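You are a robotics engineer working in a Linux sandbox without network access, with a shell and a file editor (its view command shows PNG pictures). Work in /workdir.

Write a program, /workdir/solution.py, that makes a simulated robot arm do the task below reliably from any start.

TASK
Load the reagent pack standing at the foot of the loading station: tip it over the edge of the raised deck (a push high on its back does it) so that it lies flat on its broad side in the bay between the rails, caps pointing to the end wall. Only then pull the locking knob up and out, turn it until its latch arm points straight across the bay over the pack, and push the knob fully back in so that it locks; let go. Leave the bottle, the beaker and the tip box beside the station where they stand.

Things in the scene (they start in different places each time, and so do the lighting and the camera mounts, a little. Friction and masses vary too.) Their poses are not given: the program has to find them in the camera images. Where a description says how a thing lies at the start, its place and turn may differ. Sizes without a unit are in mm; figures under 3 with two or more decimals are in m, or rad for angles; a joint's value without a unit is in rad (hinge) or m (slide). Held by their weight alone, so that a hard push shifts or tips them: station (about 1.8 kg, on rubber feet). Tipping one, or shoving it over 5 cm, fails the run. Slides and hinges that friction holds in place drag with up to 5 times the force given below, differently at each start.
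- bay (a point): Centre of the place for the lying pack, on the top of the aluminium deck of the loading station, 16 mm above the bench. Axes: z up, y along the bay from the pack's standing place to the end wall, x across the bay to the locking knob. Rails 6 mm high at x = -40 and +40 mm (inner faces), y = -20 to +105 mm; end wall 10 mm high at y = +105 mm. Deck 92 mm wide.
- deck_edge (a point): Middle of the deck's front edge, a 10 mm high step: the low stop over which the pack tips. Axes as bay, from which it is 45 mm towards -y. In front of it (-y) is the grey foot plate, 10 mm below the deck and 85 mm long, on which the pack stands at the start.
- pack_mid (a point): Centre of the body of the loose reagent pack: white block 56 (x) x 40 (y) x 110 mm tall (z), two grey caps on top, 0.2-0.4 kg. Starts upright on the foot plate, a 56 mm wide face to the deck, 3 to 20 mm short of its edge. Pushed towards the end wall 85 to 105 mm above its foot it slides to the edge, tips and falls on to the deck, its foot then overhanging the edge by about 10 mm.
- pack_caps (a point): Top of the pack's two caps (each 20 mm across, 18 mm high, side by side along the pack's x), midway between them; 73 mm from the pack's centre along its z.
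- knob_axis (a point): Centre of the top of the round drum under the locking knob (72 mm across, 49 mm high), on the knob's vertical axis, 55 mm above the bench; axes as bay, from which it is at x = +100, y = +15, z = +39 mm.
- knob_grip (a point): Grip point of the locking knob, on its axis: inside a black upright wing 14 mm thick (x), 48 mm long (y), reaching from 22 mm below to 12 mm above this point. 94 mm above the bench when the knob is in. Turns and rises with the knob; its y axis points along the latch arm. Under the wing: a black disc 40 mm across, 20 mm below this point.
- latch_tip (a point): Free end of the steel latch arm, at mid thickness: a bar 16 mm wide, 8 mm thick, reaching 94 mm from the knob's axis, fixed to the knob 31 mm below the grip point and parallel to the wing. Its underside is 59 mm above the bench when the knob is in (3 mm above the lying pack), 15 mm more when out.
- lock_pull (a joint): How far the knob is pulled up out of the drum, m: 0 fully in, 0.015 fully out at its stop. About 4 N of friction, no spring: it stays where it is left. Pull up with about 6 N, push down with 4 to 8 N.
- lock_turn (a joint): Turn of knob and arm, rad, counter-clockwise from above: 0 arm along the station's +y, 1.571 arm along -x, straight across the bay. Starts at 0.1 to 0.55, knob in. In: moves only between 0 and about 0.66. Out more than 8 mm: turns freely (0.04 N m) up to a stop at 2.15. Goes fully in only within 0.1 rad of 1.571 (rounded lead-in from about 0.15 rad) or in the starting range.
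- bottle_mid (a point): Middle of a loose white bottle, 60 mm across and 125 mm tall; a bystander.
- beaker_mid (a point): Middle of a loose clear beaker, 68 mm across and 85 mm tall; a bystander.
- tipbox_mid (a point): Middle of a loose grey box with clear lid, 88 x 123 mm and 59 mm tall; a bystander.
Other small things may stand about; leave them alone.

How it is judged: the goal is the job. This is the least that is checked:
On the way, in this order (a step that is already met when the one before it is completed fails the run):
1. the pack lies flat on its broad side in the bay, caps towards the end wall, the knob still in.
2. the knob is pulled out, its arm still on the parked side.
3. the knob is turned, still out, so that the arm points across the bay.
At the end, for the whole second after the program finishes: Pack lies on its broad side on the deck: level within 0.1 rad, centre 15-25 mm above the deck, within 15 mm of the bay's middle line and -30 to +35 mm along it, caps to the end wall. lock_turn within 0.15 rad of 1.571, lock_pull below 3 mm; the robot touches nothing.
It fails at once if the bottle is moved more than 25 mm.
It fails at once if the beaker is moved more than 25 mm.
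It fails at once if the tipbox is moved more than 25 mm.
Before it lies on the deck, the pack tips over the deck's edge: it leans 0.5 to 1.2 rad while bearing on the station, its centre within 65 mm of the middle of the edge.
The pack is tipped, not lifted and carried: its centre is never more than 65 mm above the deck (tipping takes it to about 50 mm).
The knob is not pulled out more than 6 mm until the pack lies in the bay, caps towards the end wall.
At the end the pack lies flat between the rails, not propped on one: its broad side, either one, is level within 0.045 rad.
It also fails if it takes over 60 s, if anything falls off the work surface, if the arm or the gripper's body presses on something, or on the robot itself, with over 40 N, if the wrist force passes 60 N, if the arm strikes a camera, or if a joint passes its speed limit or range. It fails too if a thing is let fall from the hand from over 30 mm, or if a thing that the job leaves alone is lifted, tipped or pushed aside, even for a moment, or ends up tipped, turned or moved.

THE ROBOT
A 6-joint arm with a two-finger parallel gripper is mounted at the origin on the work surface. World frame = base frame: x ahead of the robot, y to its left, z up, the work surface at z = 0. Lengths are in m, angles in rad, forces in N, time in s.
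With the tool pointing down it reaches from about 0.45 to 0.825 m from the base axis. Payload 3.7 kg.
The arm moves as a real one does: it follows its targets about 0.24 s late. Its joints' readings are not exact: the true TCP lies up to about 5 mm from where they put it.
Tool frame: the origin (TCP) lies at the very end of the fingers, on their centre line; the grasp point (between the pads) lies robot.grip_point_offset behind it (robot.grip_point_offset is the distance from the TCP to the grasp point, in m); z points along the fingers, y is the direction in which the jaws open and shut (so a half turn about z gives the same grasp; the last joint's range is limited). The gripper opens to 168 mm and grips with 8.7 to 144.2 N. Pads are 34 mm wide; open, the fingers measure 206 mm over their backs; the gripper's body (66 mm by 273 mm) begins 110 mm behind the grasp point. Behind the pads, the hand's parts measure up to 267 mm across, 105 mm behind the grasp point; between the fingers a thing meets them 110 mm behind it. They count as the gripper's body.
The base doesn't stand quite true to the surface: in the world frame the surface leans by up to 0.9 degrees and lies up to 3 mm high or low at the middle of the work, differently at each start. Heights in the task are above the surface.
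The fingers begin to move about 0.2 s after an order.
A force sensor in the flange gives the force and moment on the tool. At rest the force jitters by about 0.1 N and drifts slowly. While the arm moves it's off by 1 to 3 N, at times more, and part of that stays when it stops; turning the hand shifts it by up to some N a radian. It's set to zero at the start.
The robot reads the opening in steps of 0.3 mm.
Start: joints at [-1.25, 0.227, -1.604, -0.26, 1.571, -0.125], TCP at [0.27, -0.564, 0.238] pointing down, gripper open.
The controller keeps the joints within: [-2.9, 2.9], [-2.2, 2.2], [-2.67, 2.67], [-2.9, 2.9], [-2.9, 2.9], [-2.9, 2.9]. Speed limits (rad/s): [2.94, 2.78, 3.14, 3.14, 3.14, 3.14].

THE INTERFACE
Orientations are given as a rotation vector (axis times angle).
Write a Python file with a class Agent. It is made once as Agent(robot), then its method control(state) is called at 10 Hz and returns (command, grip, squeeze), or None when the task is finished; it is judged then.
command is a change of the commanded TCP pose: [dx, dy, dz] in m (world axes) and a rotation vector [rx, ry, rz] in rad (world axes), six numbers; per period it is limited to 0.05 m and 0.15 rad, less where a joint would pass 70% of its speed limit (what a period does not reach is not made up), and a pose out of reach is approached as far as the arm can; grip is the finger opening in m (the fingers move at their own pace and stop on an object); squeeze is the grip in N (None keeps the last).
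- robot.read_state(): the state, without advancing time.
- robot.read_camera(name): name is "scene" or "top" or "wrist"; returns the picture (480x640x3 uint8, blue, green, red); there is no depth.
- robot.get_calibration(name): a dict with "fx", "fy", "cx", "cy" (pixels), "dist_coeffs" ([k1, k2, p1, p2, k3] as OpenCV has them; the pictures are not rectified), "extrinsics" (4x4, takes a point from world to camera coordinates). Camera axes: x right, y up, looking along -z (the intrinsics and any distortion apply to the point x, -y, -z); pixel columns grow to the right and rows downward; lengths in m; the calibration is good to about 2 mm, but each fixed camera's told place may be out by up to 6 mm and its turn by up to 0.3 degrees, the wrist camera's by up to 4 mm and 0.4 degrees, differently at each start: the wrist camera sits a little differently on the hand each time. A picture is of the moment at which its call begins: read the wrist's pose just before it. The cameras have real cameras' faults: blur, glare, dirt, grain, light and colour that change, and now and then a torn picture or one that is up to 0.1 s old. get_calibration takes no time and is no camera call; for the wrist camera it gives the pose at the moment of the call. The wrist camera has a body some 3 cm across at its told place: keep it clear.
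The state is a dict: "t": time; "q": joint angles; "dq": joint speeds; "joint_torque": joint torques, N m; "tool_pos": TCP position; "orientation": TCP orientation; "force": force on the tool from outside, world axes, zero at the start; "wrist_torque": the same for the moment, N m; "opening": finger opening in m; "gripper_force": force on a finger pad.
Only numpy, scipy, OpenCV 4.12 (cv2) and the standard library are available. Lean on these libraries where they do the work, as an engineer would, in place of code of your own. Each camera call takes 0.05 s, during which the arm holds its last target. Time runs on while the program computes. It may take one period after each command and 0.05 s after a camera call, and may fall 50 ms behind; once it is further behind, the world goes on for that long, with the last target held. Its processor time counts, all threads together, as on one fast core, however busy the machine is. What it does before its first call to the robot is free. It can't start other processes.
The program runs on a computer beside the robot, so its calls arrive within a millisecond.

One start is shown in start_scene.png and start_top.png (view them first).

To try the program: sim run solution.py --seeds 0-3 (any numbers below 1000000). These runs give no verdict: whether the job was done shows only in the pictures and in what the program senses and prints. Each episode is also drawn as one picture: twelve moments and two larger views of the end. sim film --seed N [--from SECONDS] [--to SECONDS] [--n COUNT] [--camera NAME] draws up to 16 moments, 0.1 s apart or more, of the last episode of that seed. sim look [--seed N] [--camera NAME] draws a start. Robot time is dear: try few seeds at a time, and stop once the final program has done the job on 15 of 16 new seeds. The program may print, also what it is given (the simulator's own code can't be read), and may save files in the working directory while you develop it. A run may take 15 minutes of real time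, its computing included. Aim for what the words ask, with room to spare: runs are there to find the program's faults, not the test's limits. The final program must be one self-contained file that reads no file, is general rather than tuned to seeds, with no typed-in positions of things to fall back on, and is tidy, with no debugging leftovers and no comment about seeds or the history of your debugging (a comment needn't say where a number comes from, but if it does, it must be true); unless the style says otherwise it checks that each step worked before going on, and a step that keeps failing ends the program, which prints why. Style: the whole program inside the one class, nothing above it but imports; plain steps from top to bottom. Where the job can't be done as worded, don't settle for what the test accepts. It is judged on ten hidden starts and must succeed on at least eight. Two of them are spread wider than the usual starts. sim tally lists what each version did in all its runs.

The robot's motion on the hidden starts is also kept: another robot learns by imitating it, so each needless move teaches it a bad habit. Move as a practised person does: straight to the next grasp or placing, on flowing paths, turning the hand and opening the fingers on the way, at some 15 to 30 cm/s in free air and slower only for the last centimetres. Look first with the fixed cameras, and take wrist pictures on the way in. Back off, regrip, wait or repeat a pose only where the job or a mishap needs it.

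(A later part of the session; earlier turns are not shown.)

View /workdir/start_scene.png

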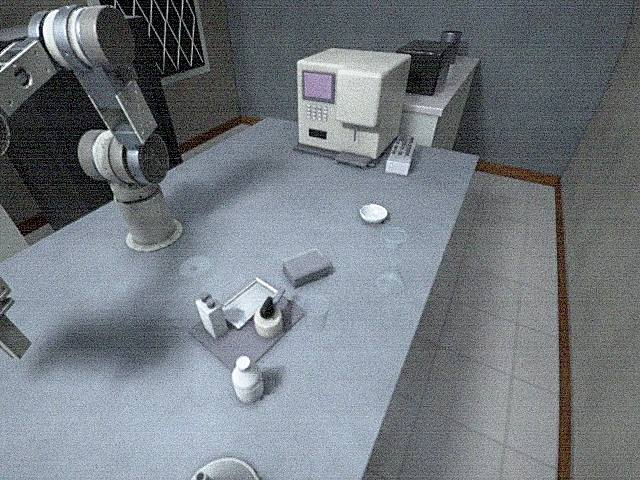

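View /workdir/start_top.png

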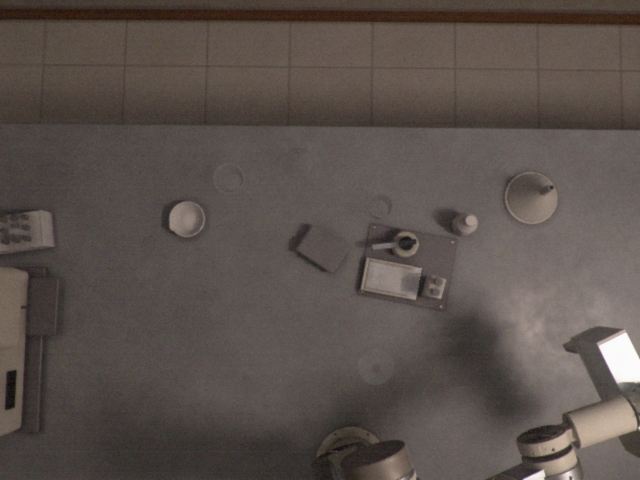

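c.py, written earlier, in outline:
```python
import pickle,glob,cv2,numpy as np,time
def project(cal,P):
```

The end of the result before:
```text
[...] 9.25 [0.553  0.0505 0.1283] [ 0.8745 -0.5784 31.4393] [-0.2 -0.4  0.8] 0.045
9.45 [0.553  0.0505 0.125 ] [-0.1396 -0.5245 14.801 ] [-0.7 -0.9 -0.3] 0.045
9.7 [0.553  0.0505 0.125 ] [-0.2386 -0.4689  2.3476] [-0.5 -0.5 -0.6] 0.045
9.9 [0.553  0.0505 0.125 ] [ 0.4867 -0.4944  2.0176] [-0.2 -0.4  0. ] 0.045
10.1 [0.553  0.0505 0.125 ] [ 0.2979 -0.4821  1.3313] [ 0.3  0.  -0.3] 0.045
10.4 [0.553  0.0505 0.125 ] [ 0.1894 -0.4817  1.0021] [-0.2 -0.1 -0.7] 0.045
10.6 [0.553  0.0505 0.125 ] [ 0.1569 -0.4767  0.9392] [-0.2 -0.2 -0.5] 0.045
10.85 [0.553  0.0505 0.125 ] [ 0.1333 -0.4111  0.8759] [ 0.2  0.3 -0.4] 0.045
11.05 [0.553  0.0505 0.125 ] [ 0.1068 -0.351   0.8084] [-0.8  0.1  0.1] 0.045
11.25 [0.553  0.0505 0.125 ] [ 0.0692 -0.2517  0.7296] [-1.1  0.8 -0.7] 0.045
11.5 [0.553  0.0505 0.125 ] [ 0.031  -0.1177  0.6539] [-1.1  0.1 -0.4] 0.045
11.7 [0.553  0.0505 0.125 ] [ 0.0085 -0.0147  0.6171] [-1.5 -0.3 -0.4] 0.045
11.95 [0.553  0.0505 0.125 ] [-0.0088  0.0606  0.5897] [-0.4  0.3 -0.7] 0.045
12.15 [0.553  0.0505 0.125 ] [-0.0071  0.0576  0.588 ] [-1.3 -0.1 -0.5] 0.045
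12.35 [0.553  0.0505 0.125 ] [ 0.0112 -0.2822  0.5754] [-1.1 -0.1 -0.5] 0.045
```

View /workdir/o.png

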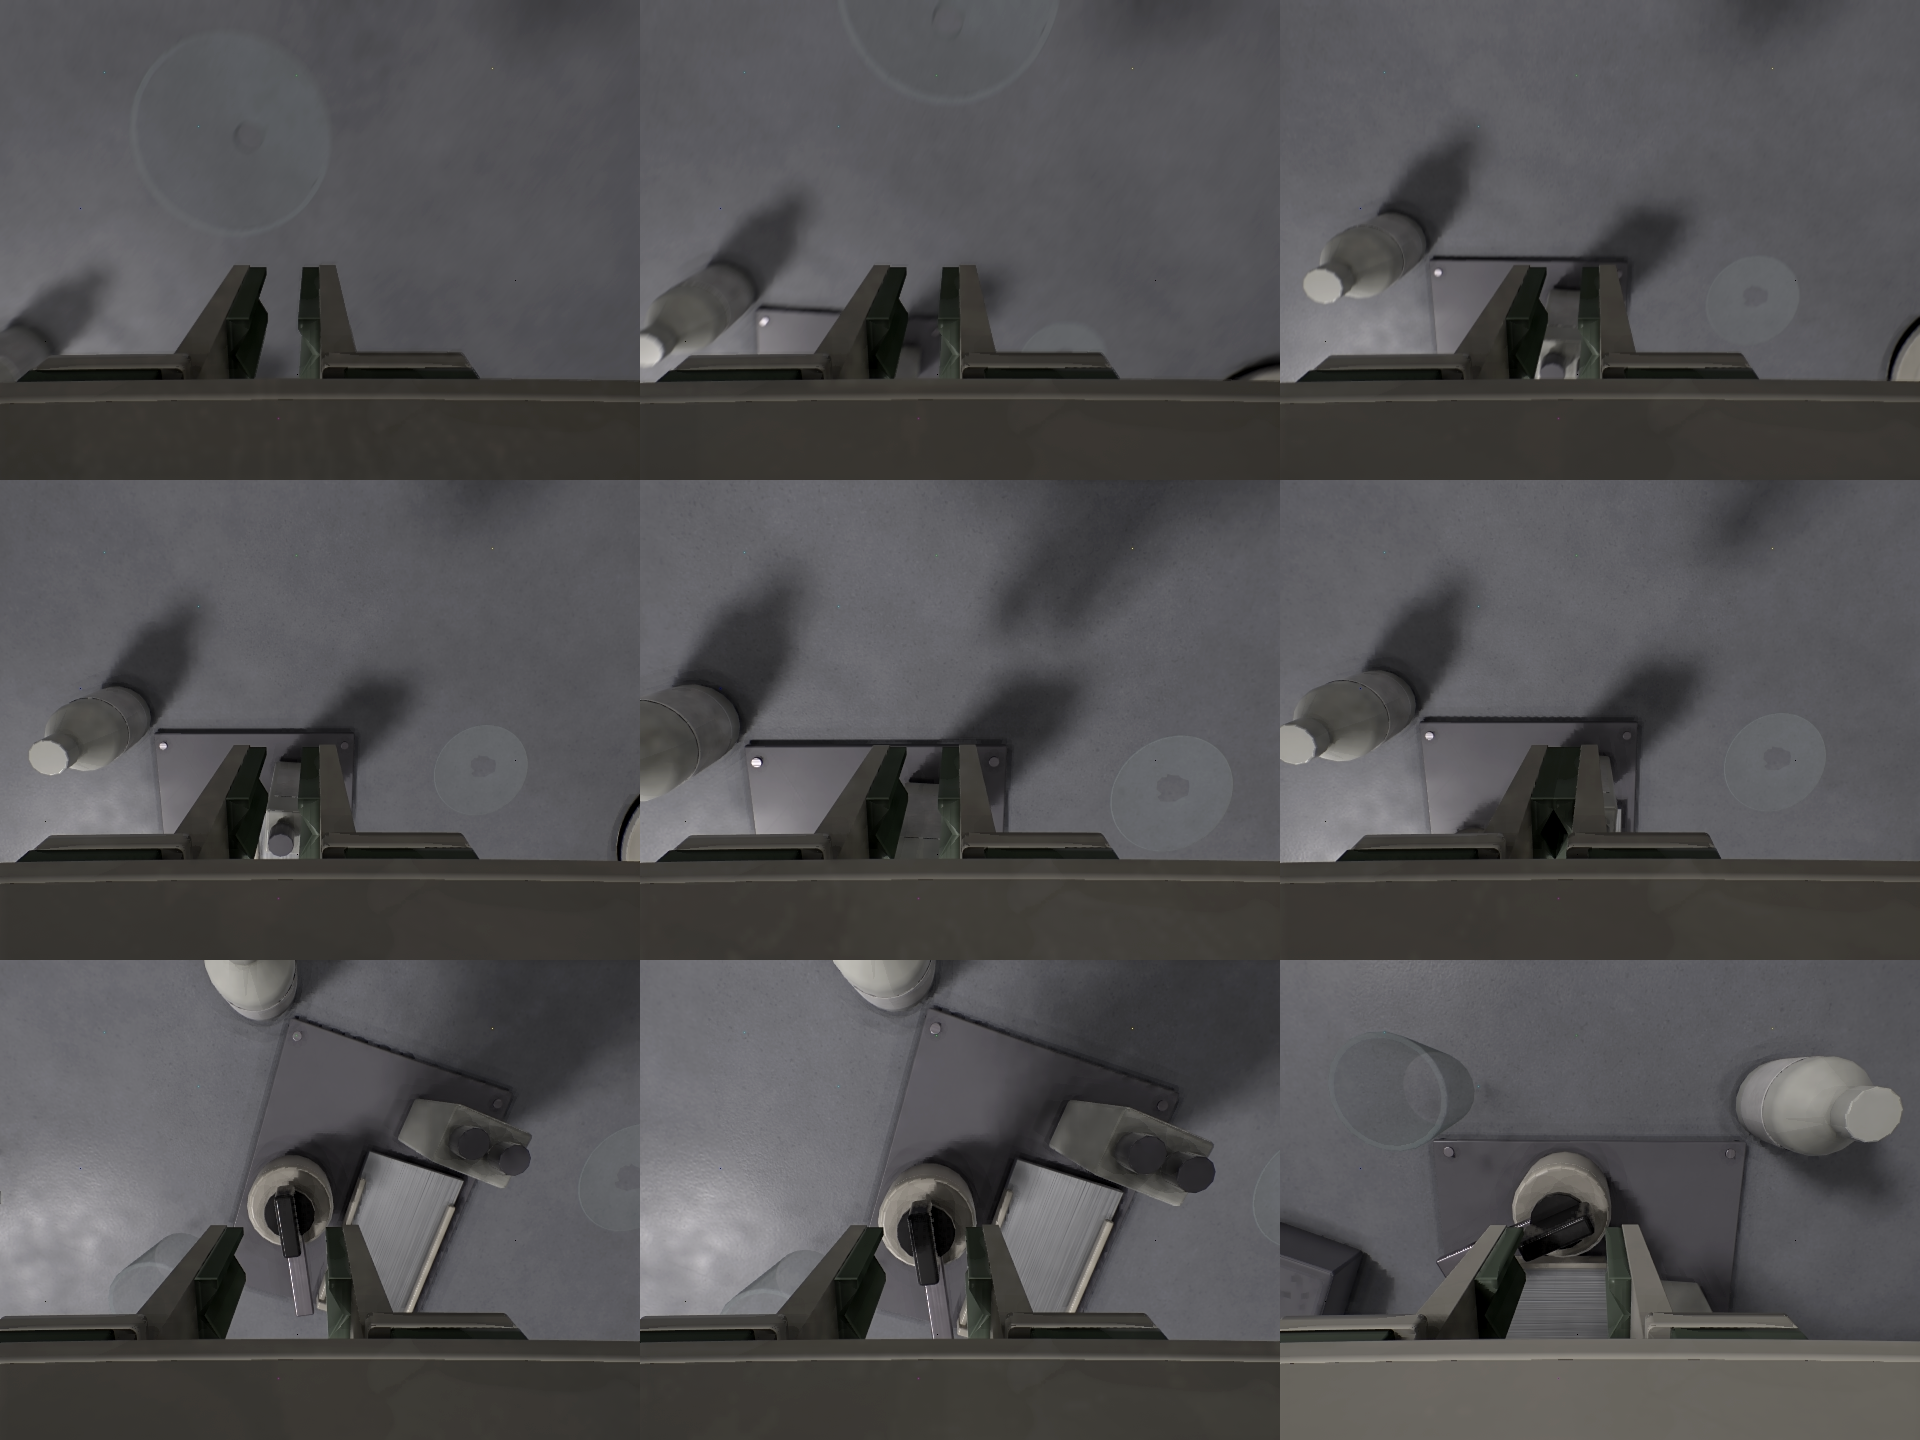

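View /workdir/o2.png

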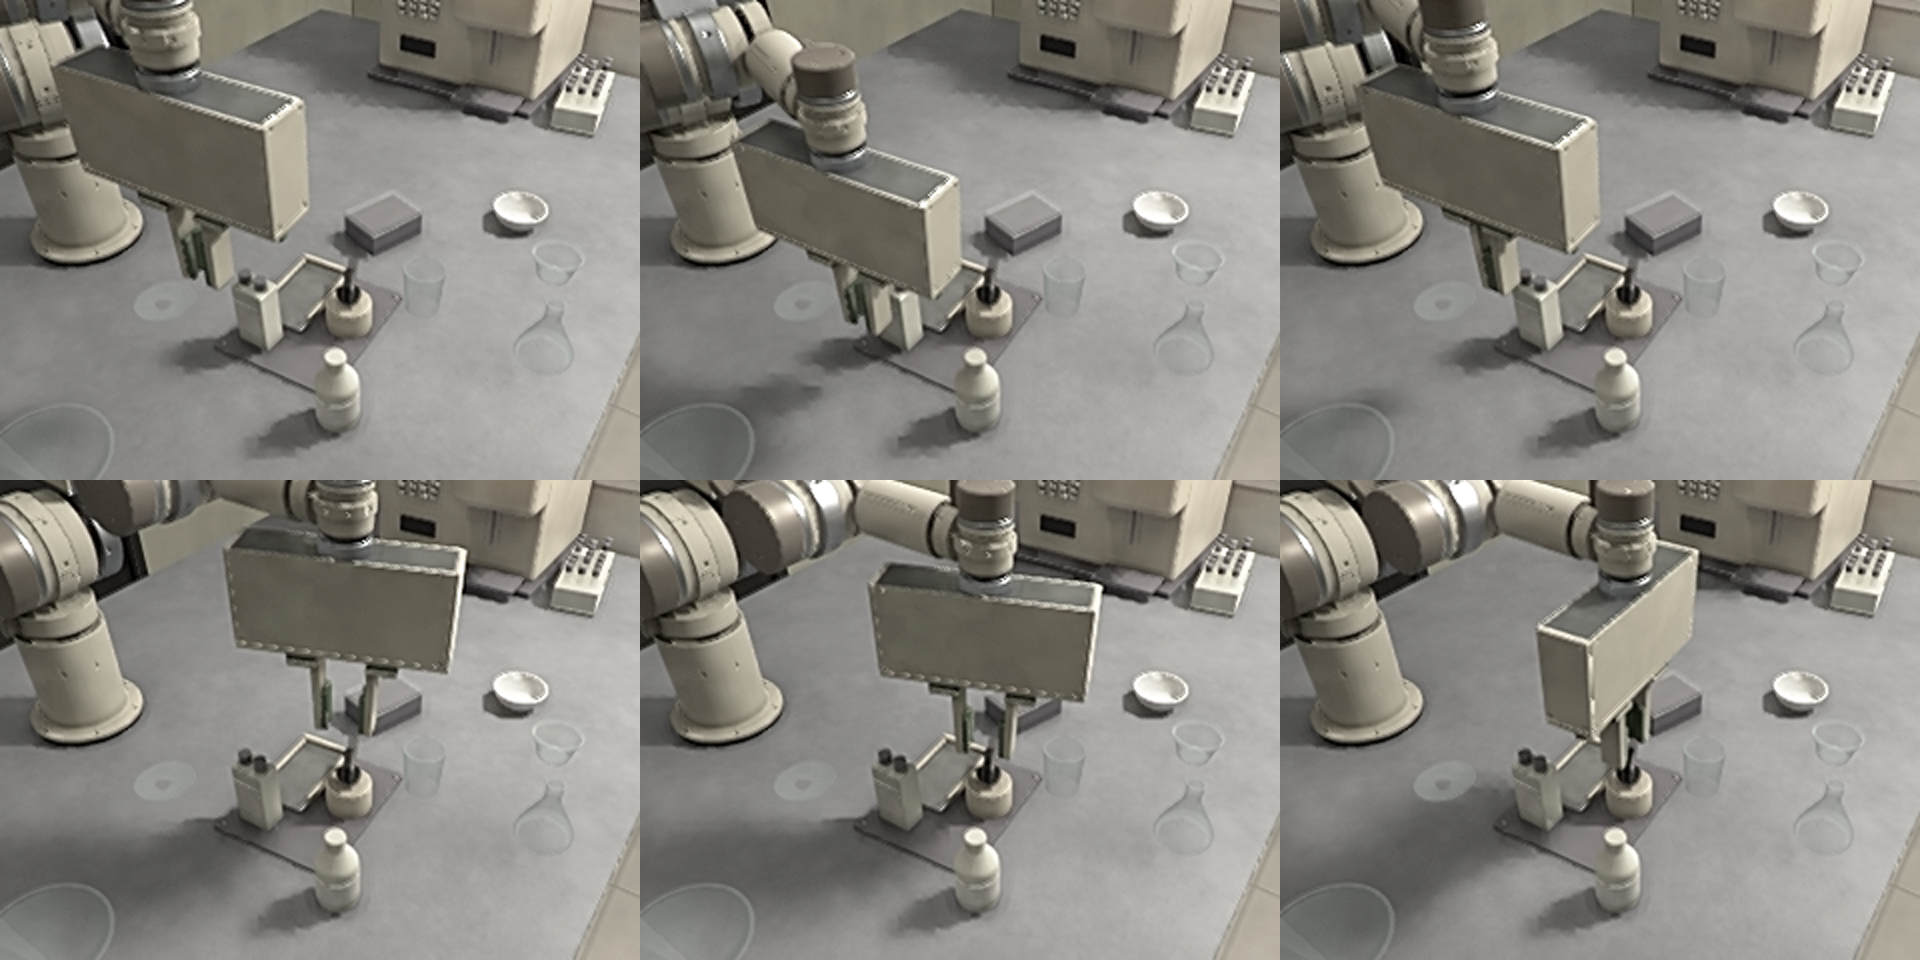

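```bash
cd /workdir; cat > v3.py <<'E'
import pickle,glob,cv2,numpy as np
from scipy.spatial.transform import Rotation as R
np.set_printoptions(precision=4,suppress=True,linewidth=200)
o=[]
for f in sorted(glob.glob('d/p_*')):
    b,log,fr=pickle.load(open(f,'rb'))
    for tag,n,st,c,im in fr:
        if n=='wrist' and tag in('start','e','d_m'):
            T=np.eye(4);T[:3,:3]=R.from_rotvec(st['orientation']).as_matrix();T[:3,3]=st['tool_pos']
            M=np.linalg.inv(c['extrinsics']@T);print(tag,M[:3,3],R.from_matrix(M[:3,:3]).as_rotvec())
            if tag=='e':o.append(cv2.resize((255*(im[130:400,190:510]/255)**.7).astype('u1'),None,fx=3,fy=3,interpolation=cv2.INTER_CUBIC))
cv2.imwrite('o.png',np.vstack([np.hstack(o[:2]),np.hstack(o[2:])]))
o=[]
for f in sorted(glob.glob('d/s_*')):
    im=pickle.load(open(f,'rb'))['wrist'][1][0]
    o.append(cv2.resize(np.hstack([im[240:400,0:160],im[240:400,420:580]]),None,fx=2,fy=2,interpolation=cv2.INTER_CUBIC))
cv2.imwrite('o2.png',np.vstack([np.hstack(o[i:i+3]) for i in range(0,12,3)]))
E
python3 v3.py
```

View /workdir/o.png

View /workdir/o2.png

```text
start [ 0.0927  0.0176 -0.2194] [2.0765 2.0745 0.285 ]
d_m [ 0.0927  0.0176 -0.2194] [2.0765 2.0745 0.285 ]
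d_m [ 0.0927  0.0176 -0.2194] [2.0765 2.0745 0.285 ]
d_m [ 0.0927  0.0176 -0.2194] [2.0765 2.0745 0.285 ]
e [ 0.0927  0.0176 -0.2194] [2.0765 2.0745 0.285 ]
start [ 0.0927  0.0176 -0.2194] [2.0765 2.0745 0.285 ]
d_m [ 0.0927  0.0176 -0.2194] [2.0765 2.0745 0.285 ]
d_m [ 0.0927  0.0176 -0.2194] [2.0765 2.0745 0.285 ]
d_m [ 0.0927  0.0176 -0.2194] [2.0765 2.0745 0.285 ]
e [ 0.0927  0.0176 -0.2194] [2.0765 2.0745 0.285 ]
start [ 0.0927  0.0176 -0.2194] [2.0765 2.0745 0.285 ]
d_m [ 0.0927  0.0176 -0.2194] [2.0765 2.0745 0.285 ]
d_m [ 0.0927  0.0176 -0.2194] [2.0765 2.0745 0.285 ]
d_m [ 0.0927  0.0176 -0.2194] [2.0765 2.0745 0.285 ]
e [ 0.0927  0.0176 -0.2194] [2.0765 2.0745 0.285 ]
start [ 0.0927  0.0176 -0.2194] [2.0765 2.0745 0.285 ]
d_m [ 0.0927  0.0176 -0.2194] [2.0765 2.0745 0.285 ]
d_m [ 0.0927  0.0176 -0.2194] [2.0765 2.0745 0.285 ]
d_m [ 0.0927  0.0176 -0.2194] [2.0765 2.0745 0.285 ]
e [ 0.0927  0.0176 -0.2194] [2.0765 2.0745 0.285 ]
```

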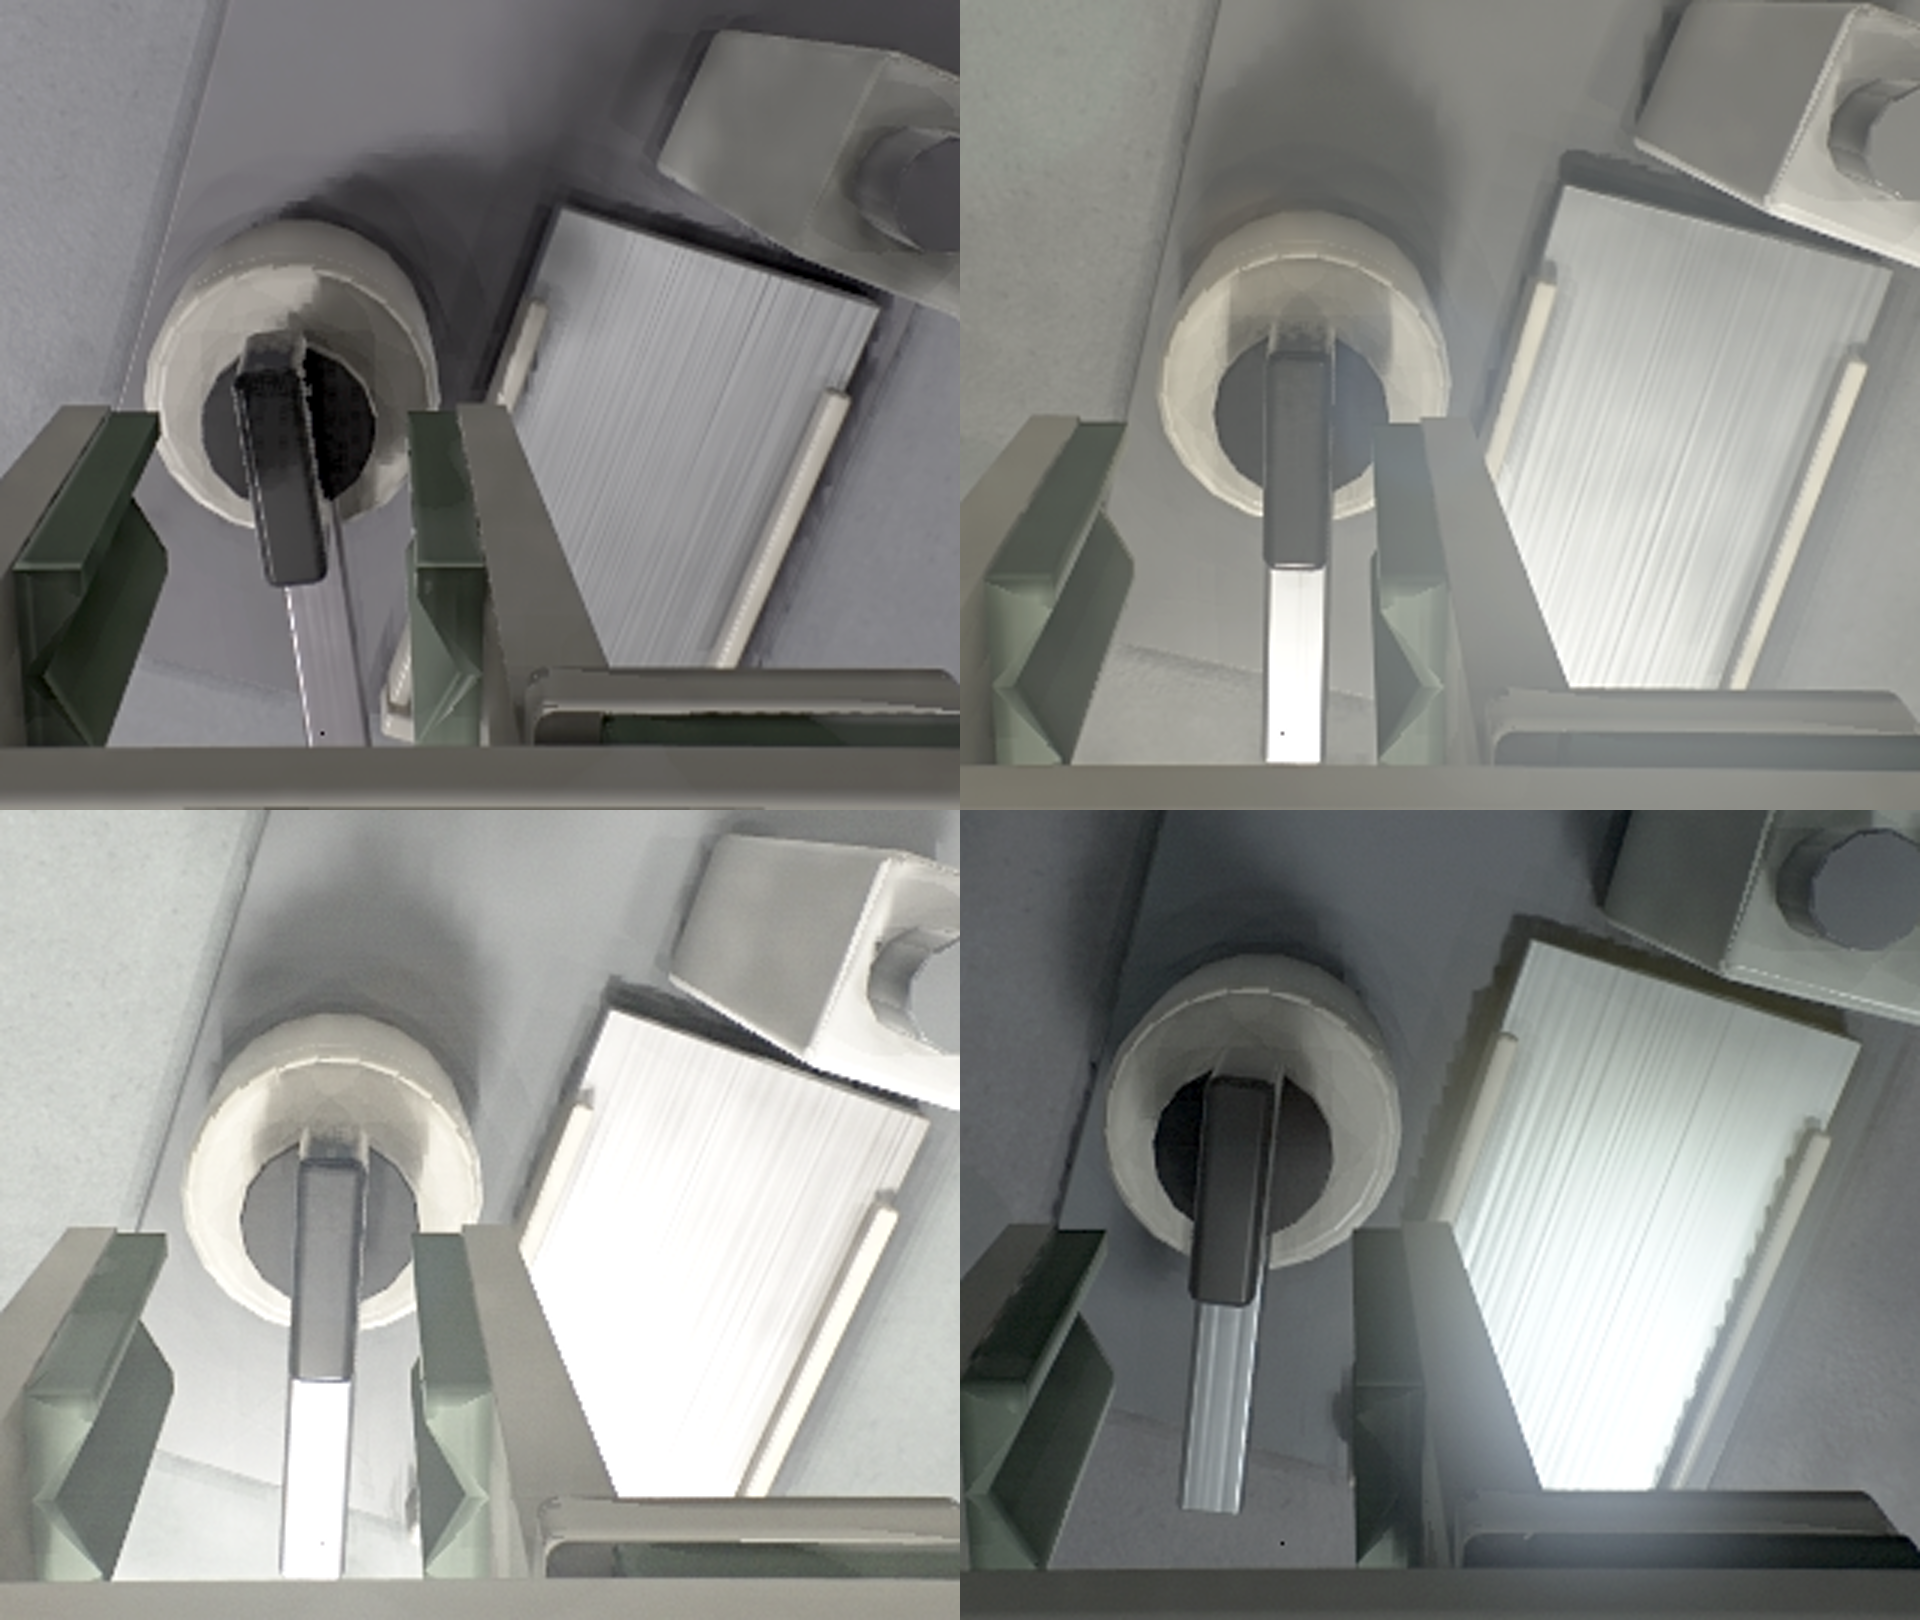

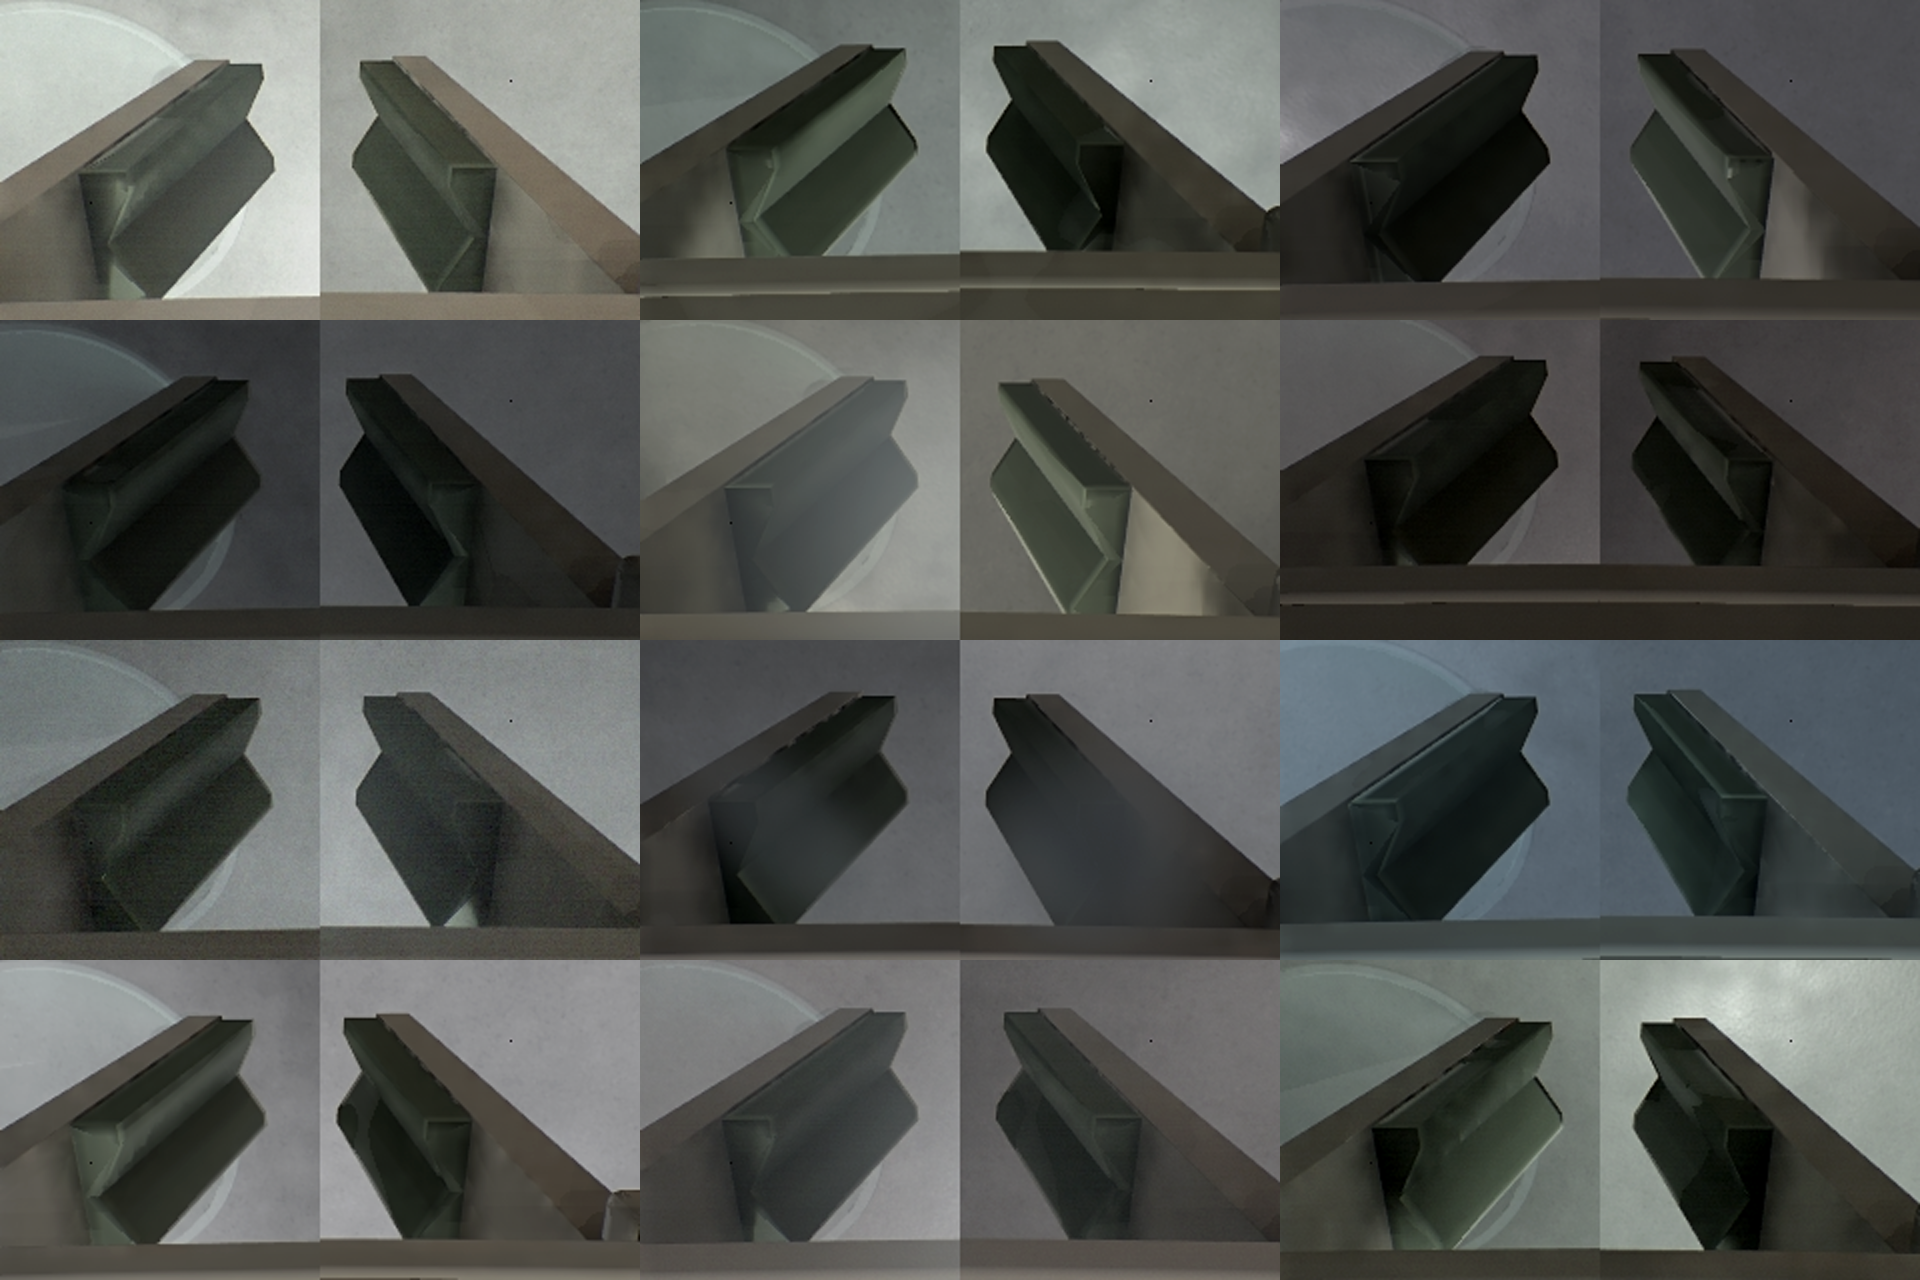

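```bash
cd /workdir; cat > vis.py <<'E'
import cv2
import numpy as np
from scipy.interpolate import BPoly
from scipy.ndimage import gaussian_filter1d
from scipy.spatial import ConvexHull
from scipy.spatial.transform import Rotation


class V:
    @staticmethod
    def pose(x=0.0, y=0.0, z=0.0, yaw=0.0, roll=0.0, pitch=0.0):
        frame = np.eye(4)
        frame[:3, :3] = Rotation.from_euler("xyz", [roll, pitch, yaw]).as_matrix()
        frame[:3, 3] = x, y, z
        return frame

    @staticmethod
    def apply(frame, points):
        return np.asarray(points) @ frame[:3, :3].T + frame[:3, 3]

    @staticmethod
    def rectangle(x0, x1, y0, y1):
        return [(x0, y0), (x1, y0), (x1, y1), (x0, y1)]

    @staticmethod
    def circle(x, y, radius):
        angles = np.linspace(0, 2 * np.pi, int(radius) + 8, endpoint=False)
        return np.c_[x + radius * np.cos(angles), y + radius * np.sin(angles)]

    @staticmethod
    def shape(*prisms):
        """From convex prisms (outline, z0, z1, edge spacing; mm) make short edge pieces and solids (m).

        A prism without a spacing only hides what lies behind it.
        """
        pieces, solids = [np.zeros((0, 2, 3))], []
        for outline, z0, z1, spacing in prisms:
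            low, high = (np.c_[outline, np.full(len(outline), z)] for z in (z0, z1))
            solids.append(np.unique(ConvexHull(np.r_[low, high] / 1000).equations.round(6), axis=0))
            edges = [*zip(high, np.roll(high, 1, 0))]
            if abs(z1 - z0) > 20:
                edges += zip(low, np.roll(low, 1, 0))
                edges += zip(low, high) if len(outline) < 8 else []
            for a, b in edges if spacing else []:
                line = np.linspace(a, b, 2 + int(np.linalg.norm(b - a) / spacing)) / 1000
                pieces.append(np.stack([line[:-1], line[1:]], 1))
        return np.concatenate(pieces), solids

    def project(self, view, points):
        local = self.apply(view["extrinsics"], points)
        ray = local[..., :2] / local[..., 2:] * [-1, 1]
        r2 = (ray ** 2).sum(-1, keepdims=True)
        k1, k2, p1, p2, k3 = view["dist_coeffs"]
        skew = np.array([p2, p1])
        ray = ray * (1 + r2 * (k1 + r2 * (k2 + r2 * k3)) + 2 * (ray @ skew)[..., None]) + r2 * skew
        return ray * [view["fx"], view["fy"]] + [view["cx"], view["cy"]]

    def visible(self, view, points, bodies):
        """Which points are in the picture and not behind one of the bodies."""
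        pixels = self.project(view, points)
        seen = ((pixels > 8) & (pixels < [632, 472])).all(1)
        eye = np.linalg.inv(view["extrinsics"])[:3, 3]
        for (_, solids), frame in bodies:
            back = np.linalg.inv(frame)
            start = self.apply(back, points)
            ray = self.apply(back, eye) - start
            for planes in solids:
                rate = planes[:, :3] @ ray.T + 1e-12
                cross = -(planes[:, :3] @ start.T + planes[:, 3:] + 0.0002) / rate
                seen &= np.where(rate < 0, cross, 0).max(0) > np.where(rate > 0, cross, 1).min(0)
        return seen

    def fit(self, view, place, guess, spread, blockers=()):
        """Adjust the numbers `guess` until the edges of the bodies place(guess) lie on the picture's edges.

        Returns the numbers and the share of the visible edges that the picture bears out.
        """
        guess, spread = np.array(guess, float), np.array(spread, float)

        def pieces(values):
            return np.concatenate([self.apply(frame, body[0].reshape(-1, 3)) for body, frame in place(values)])

        seen = self.visible(view, pieces(guess).reshape(-1, 2, 3).mean(1), [*place(guess), *blockers])
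        if seen.sum() < 15:
            return guess, 0.0
        both_ends, rows = np.repeat(seen, 2), np.arange(seen.sum())

        def drawn(shift):
            return self.project(view, pieces(guess + shift * spread)[both_ends]).reshape(-1, 2, 2)

        unit, shift = np.eye(len(guess)), np.zeros(len(guess))
        for scales in ((1.0, 0.5, 0.25), (0.3, 0.1)):
            # How each number moves each edge piece sideways, and the picture's contrast along that way.
            ends = drawn(shift)
            middle, along = ends.mean(1), ends[:, 1] - ends[:, 0]
            along /= np.linalg.norm(along, axis=1, keepdims=True)
            normal = along[:, ::-1] * [1, -1]
            slope = np.array([((drawn(shift + 0.1 * u).mean(1) - middle) * normal).sum(1) * 10 for u in unit])
            reach = int(2.5 * scales[0] * np.linalg.norm(slope, axis=0).max()) + 8
            offsets = np.arange(-2 * reach, 2 * reach + 1) / 2
            comb = middle[:, None] + offsets[:, None] * normal[:, None]
            strip = sum(cv2.remap(view["image"], np.float32(comb + side * along[:, None]), None,
                                  cv2.INTER_LINEAR, borderMode=cv2.BORDER_REPLICATE) for side in (-1.5, 0, 1.5))
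            contrast = np.linalg.norm(gaussian_filter1d(strip, 1.4, axis=1, order=1), axis=2)
            contrast /= contrast + 5 * np.median(contrast) + 0.01

            # A narrowing search finds the right edges.
            for scale in scales:
                blurred = gaussian_filter1d(contrast, 0.5 + scale * reach / 12, axis=1)
                trials = shift + scale * self.scatter[:int(400 + 2000 * scale ** 2), :len(guess)]
                columns = np.clip(2 * (trials @ slope + reach) + 0.5, 0, 4 * reach).astype(int)
                shift = trials[np.argmax(blurred[rows, columns].mean(1) - 0.002 * (trials ** 2).sum(1))] if False else None
        return
E
python3 - <<'E'
s=open('/workdir/vis.py').read()
i=s.index("            # A narrowing search")
s=s[:i]+'''            # A narrowing search finds the right edges.
            base = shift
            for scale in scales:
                blurred = gaussian_filter1d(contrast, 0.5 + scale * reach / 12, axis=1)
                trials = shift + scale * self.scatter[:int(400 + 2000 * scale ** 2), :len(guess)]
                columns = np.clip(2 * ((trials - base) @ slope + reach) + 0.5, 0, 4 * reach).astype(int)
                shift = trials[np.argmax(blurred[rows, columns].mean(1) - 0.002 * (trials ** 2).sum(1))]

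            # Reweighted least squares settles on them.
            for width in (3.0, 2.0, 2.0, 1.5):
                gaps = offsets - ((shift - base) @ slope)[:, None]
                nearest = np.argmax(contrast * np.exp(-(gaps / (2 * width)) ** 2), axis=1)
                gap, strength = gaps[rows, nearest], contrast[rows, nearest]
                weighted = slope * strength ** 2 / (1 + (2 * gap / width) ** 2)
                shift = shift + np.linalg.solve(weighted @ slope.T + unit, weighted @ gap - shift)
        self.dbg = drawn(shift), (abs(gap) <= 1.0) & (strength > 0.4)
        return guess + shift * spread, np.mean((abs(gap) <= 1.0) & (strength > 0.4))
'''
s=s.replace("nearest = np.argmax(contrast * np","nearest = np.argmax(peaks * np").replace("            for width in","            peaks = contrast * (contrast >= cv2.dilate(contrast, np.ones((1, 3))))\n            for width in")
open('/workdir/vis.py','w').write(s)
E
cat > t1.py <<'E'
import pickle,glob,cv2,numpy as np,time
from vis import V
from c import coarse
np.set_printoptions(precision=2,suppress=True,linewidth=200)
v=V();v.scatter=np.random.default_rng(0).normal(size=(2400,8));v.scatter[0]=0
R,C,P=v.rectangle,v.circle,v.pose
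def view(c,im): return dict(c,image=np.log(im.astype('f4')+20),raw=im)
def draw(vw,box,k,im=None):
    x0,y0,x1,y1=box
    if im is None: im=cv2.resize((255*(vw['raw'][y0:y1,x0:x1]/255)**.7).astype('u1'),None,fx=k,fy=k,interpolation=cv2.INTER_CUBIC)
    for e,g in zip(*v.dbg):
        p=(e.mean(0)-[x0,y0]+.5)*k-.5;cv2.circle(im,tuple(int(round(a)) for a in p),1,(0,255,0) if g else (0,0,255),-1)
    return im
def hand(g,op):
    w,flat,deep,th,fw,back,bx,bz,tz=g
    pad=np.array([(w,th),(w,0),(flat,0),(0,deep),(0,th)])
    f=v.shape((pad,-50,tz,2),(pad*[-1,1],-50,tz,2),(R(-fw,fw,th,back),-115,tz,3))
    b=v.shape((R(-bx,bx,-136,136),-220,bz,3))
    return [(f,P(0,op/2)),(f,P(0,-op/2,0,np.pi)),(b,P())]
def tool(st):
    T=np.eye(4);T[:3,:3]=cv2.Rodrigues(st['orientation'])[0];T[:3,3]=st['tool_pos'];return T
g0=np.array([17,12,7,9,18,19,33,-121.5,0])
def calib(vw,st,g):
    T=tool(st);cam=np.linalg.inv(vw['extrinsics']);H=hand(g,st['opening'])
    return v.fit(vw,lambda x:[(b,cam@P(*x)@vw['extrinsics']@T@f) for b,f in H],np.zeros(6),[.0025]*3+[.004]*3)
if __name__=='__main__':
    o=[]
    for f in sorted(glob.glob('d/s_*')):
        d=pickle.load(open(f,'rb'));vw=view(d['wrist'][0],d['wrist'][1][0])
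        t=time.process_time();x,s=calib(vw,d['st'],g0);print(x*1000,s,time.process_time()-t)
        o.append(draw(vw,(0,240,640,420),3))
    cv2.imwrite('o.png',np.vstack(o[:3]))
E
OMP_NUM_THREADS=1 python3 t1.py
```

View /workdir/o.png

```text
[ 1.1  -2.16 -0.05  4.84 -2.74  2.54] 0.4720121028744327 0.08660234
[ 0.42 -0.75  2.93  4.93  0.89  2.32] 0.4720121028744327 0.0557337
[ 0.28  0.05  0.93  2.44 -2.69  2.38] 0.5083207261724659 0.059976109999999916
[-2.25 -2.05  0.23  2.68 -0.82  2.78] 0.4357034795763994 0.05860413000000009
[ 0.63 -2.79 -1.89 -3.24 -1.13 -0.28] 0.3978819969742814 0.057153190000000076
[ 0.65  3.74 -1.94 -0.63 -3.3  -0.06] 0.4583963691376702 0.059794349999999996
[ 1.64 -0.68  2.36  3.38 -3.    2.88] 0.3464447806354009 0.057696629999999915
[-0.43 -0.68  0.25 -2.41 -4.05  2.52] 0.3691376701966717 0.05643878000000013
[-0.73  0.   -0.05  3.73 -4.22  1.22] 0.4629349470499244 0.05590505000000001
[-1.99 -1.66 -2.6   3.24 -2.16  3.94] 0.4462934947049924 0.06173662000000002
[ 1.4  -0.29  0.38  1.34  0.77 -0.5 ] 0.3812405446293495 0.055168040000000085
[ 1.07 -2.14 -2.75 -0.13 -4.3  -2.12] 0.4689863842662632 0.05783994999999997
```

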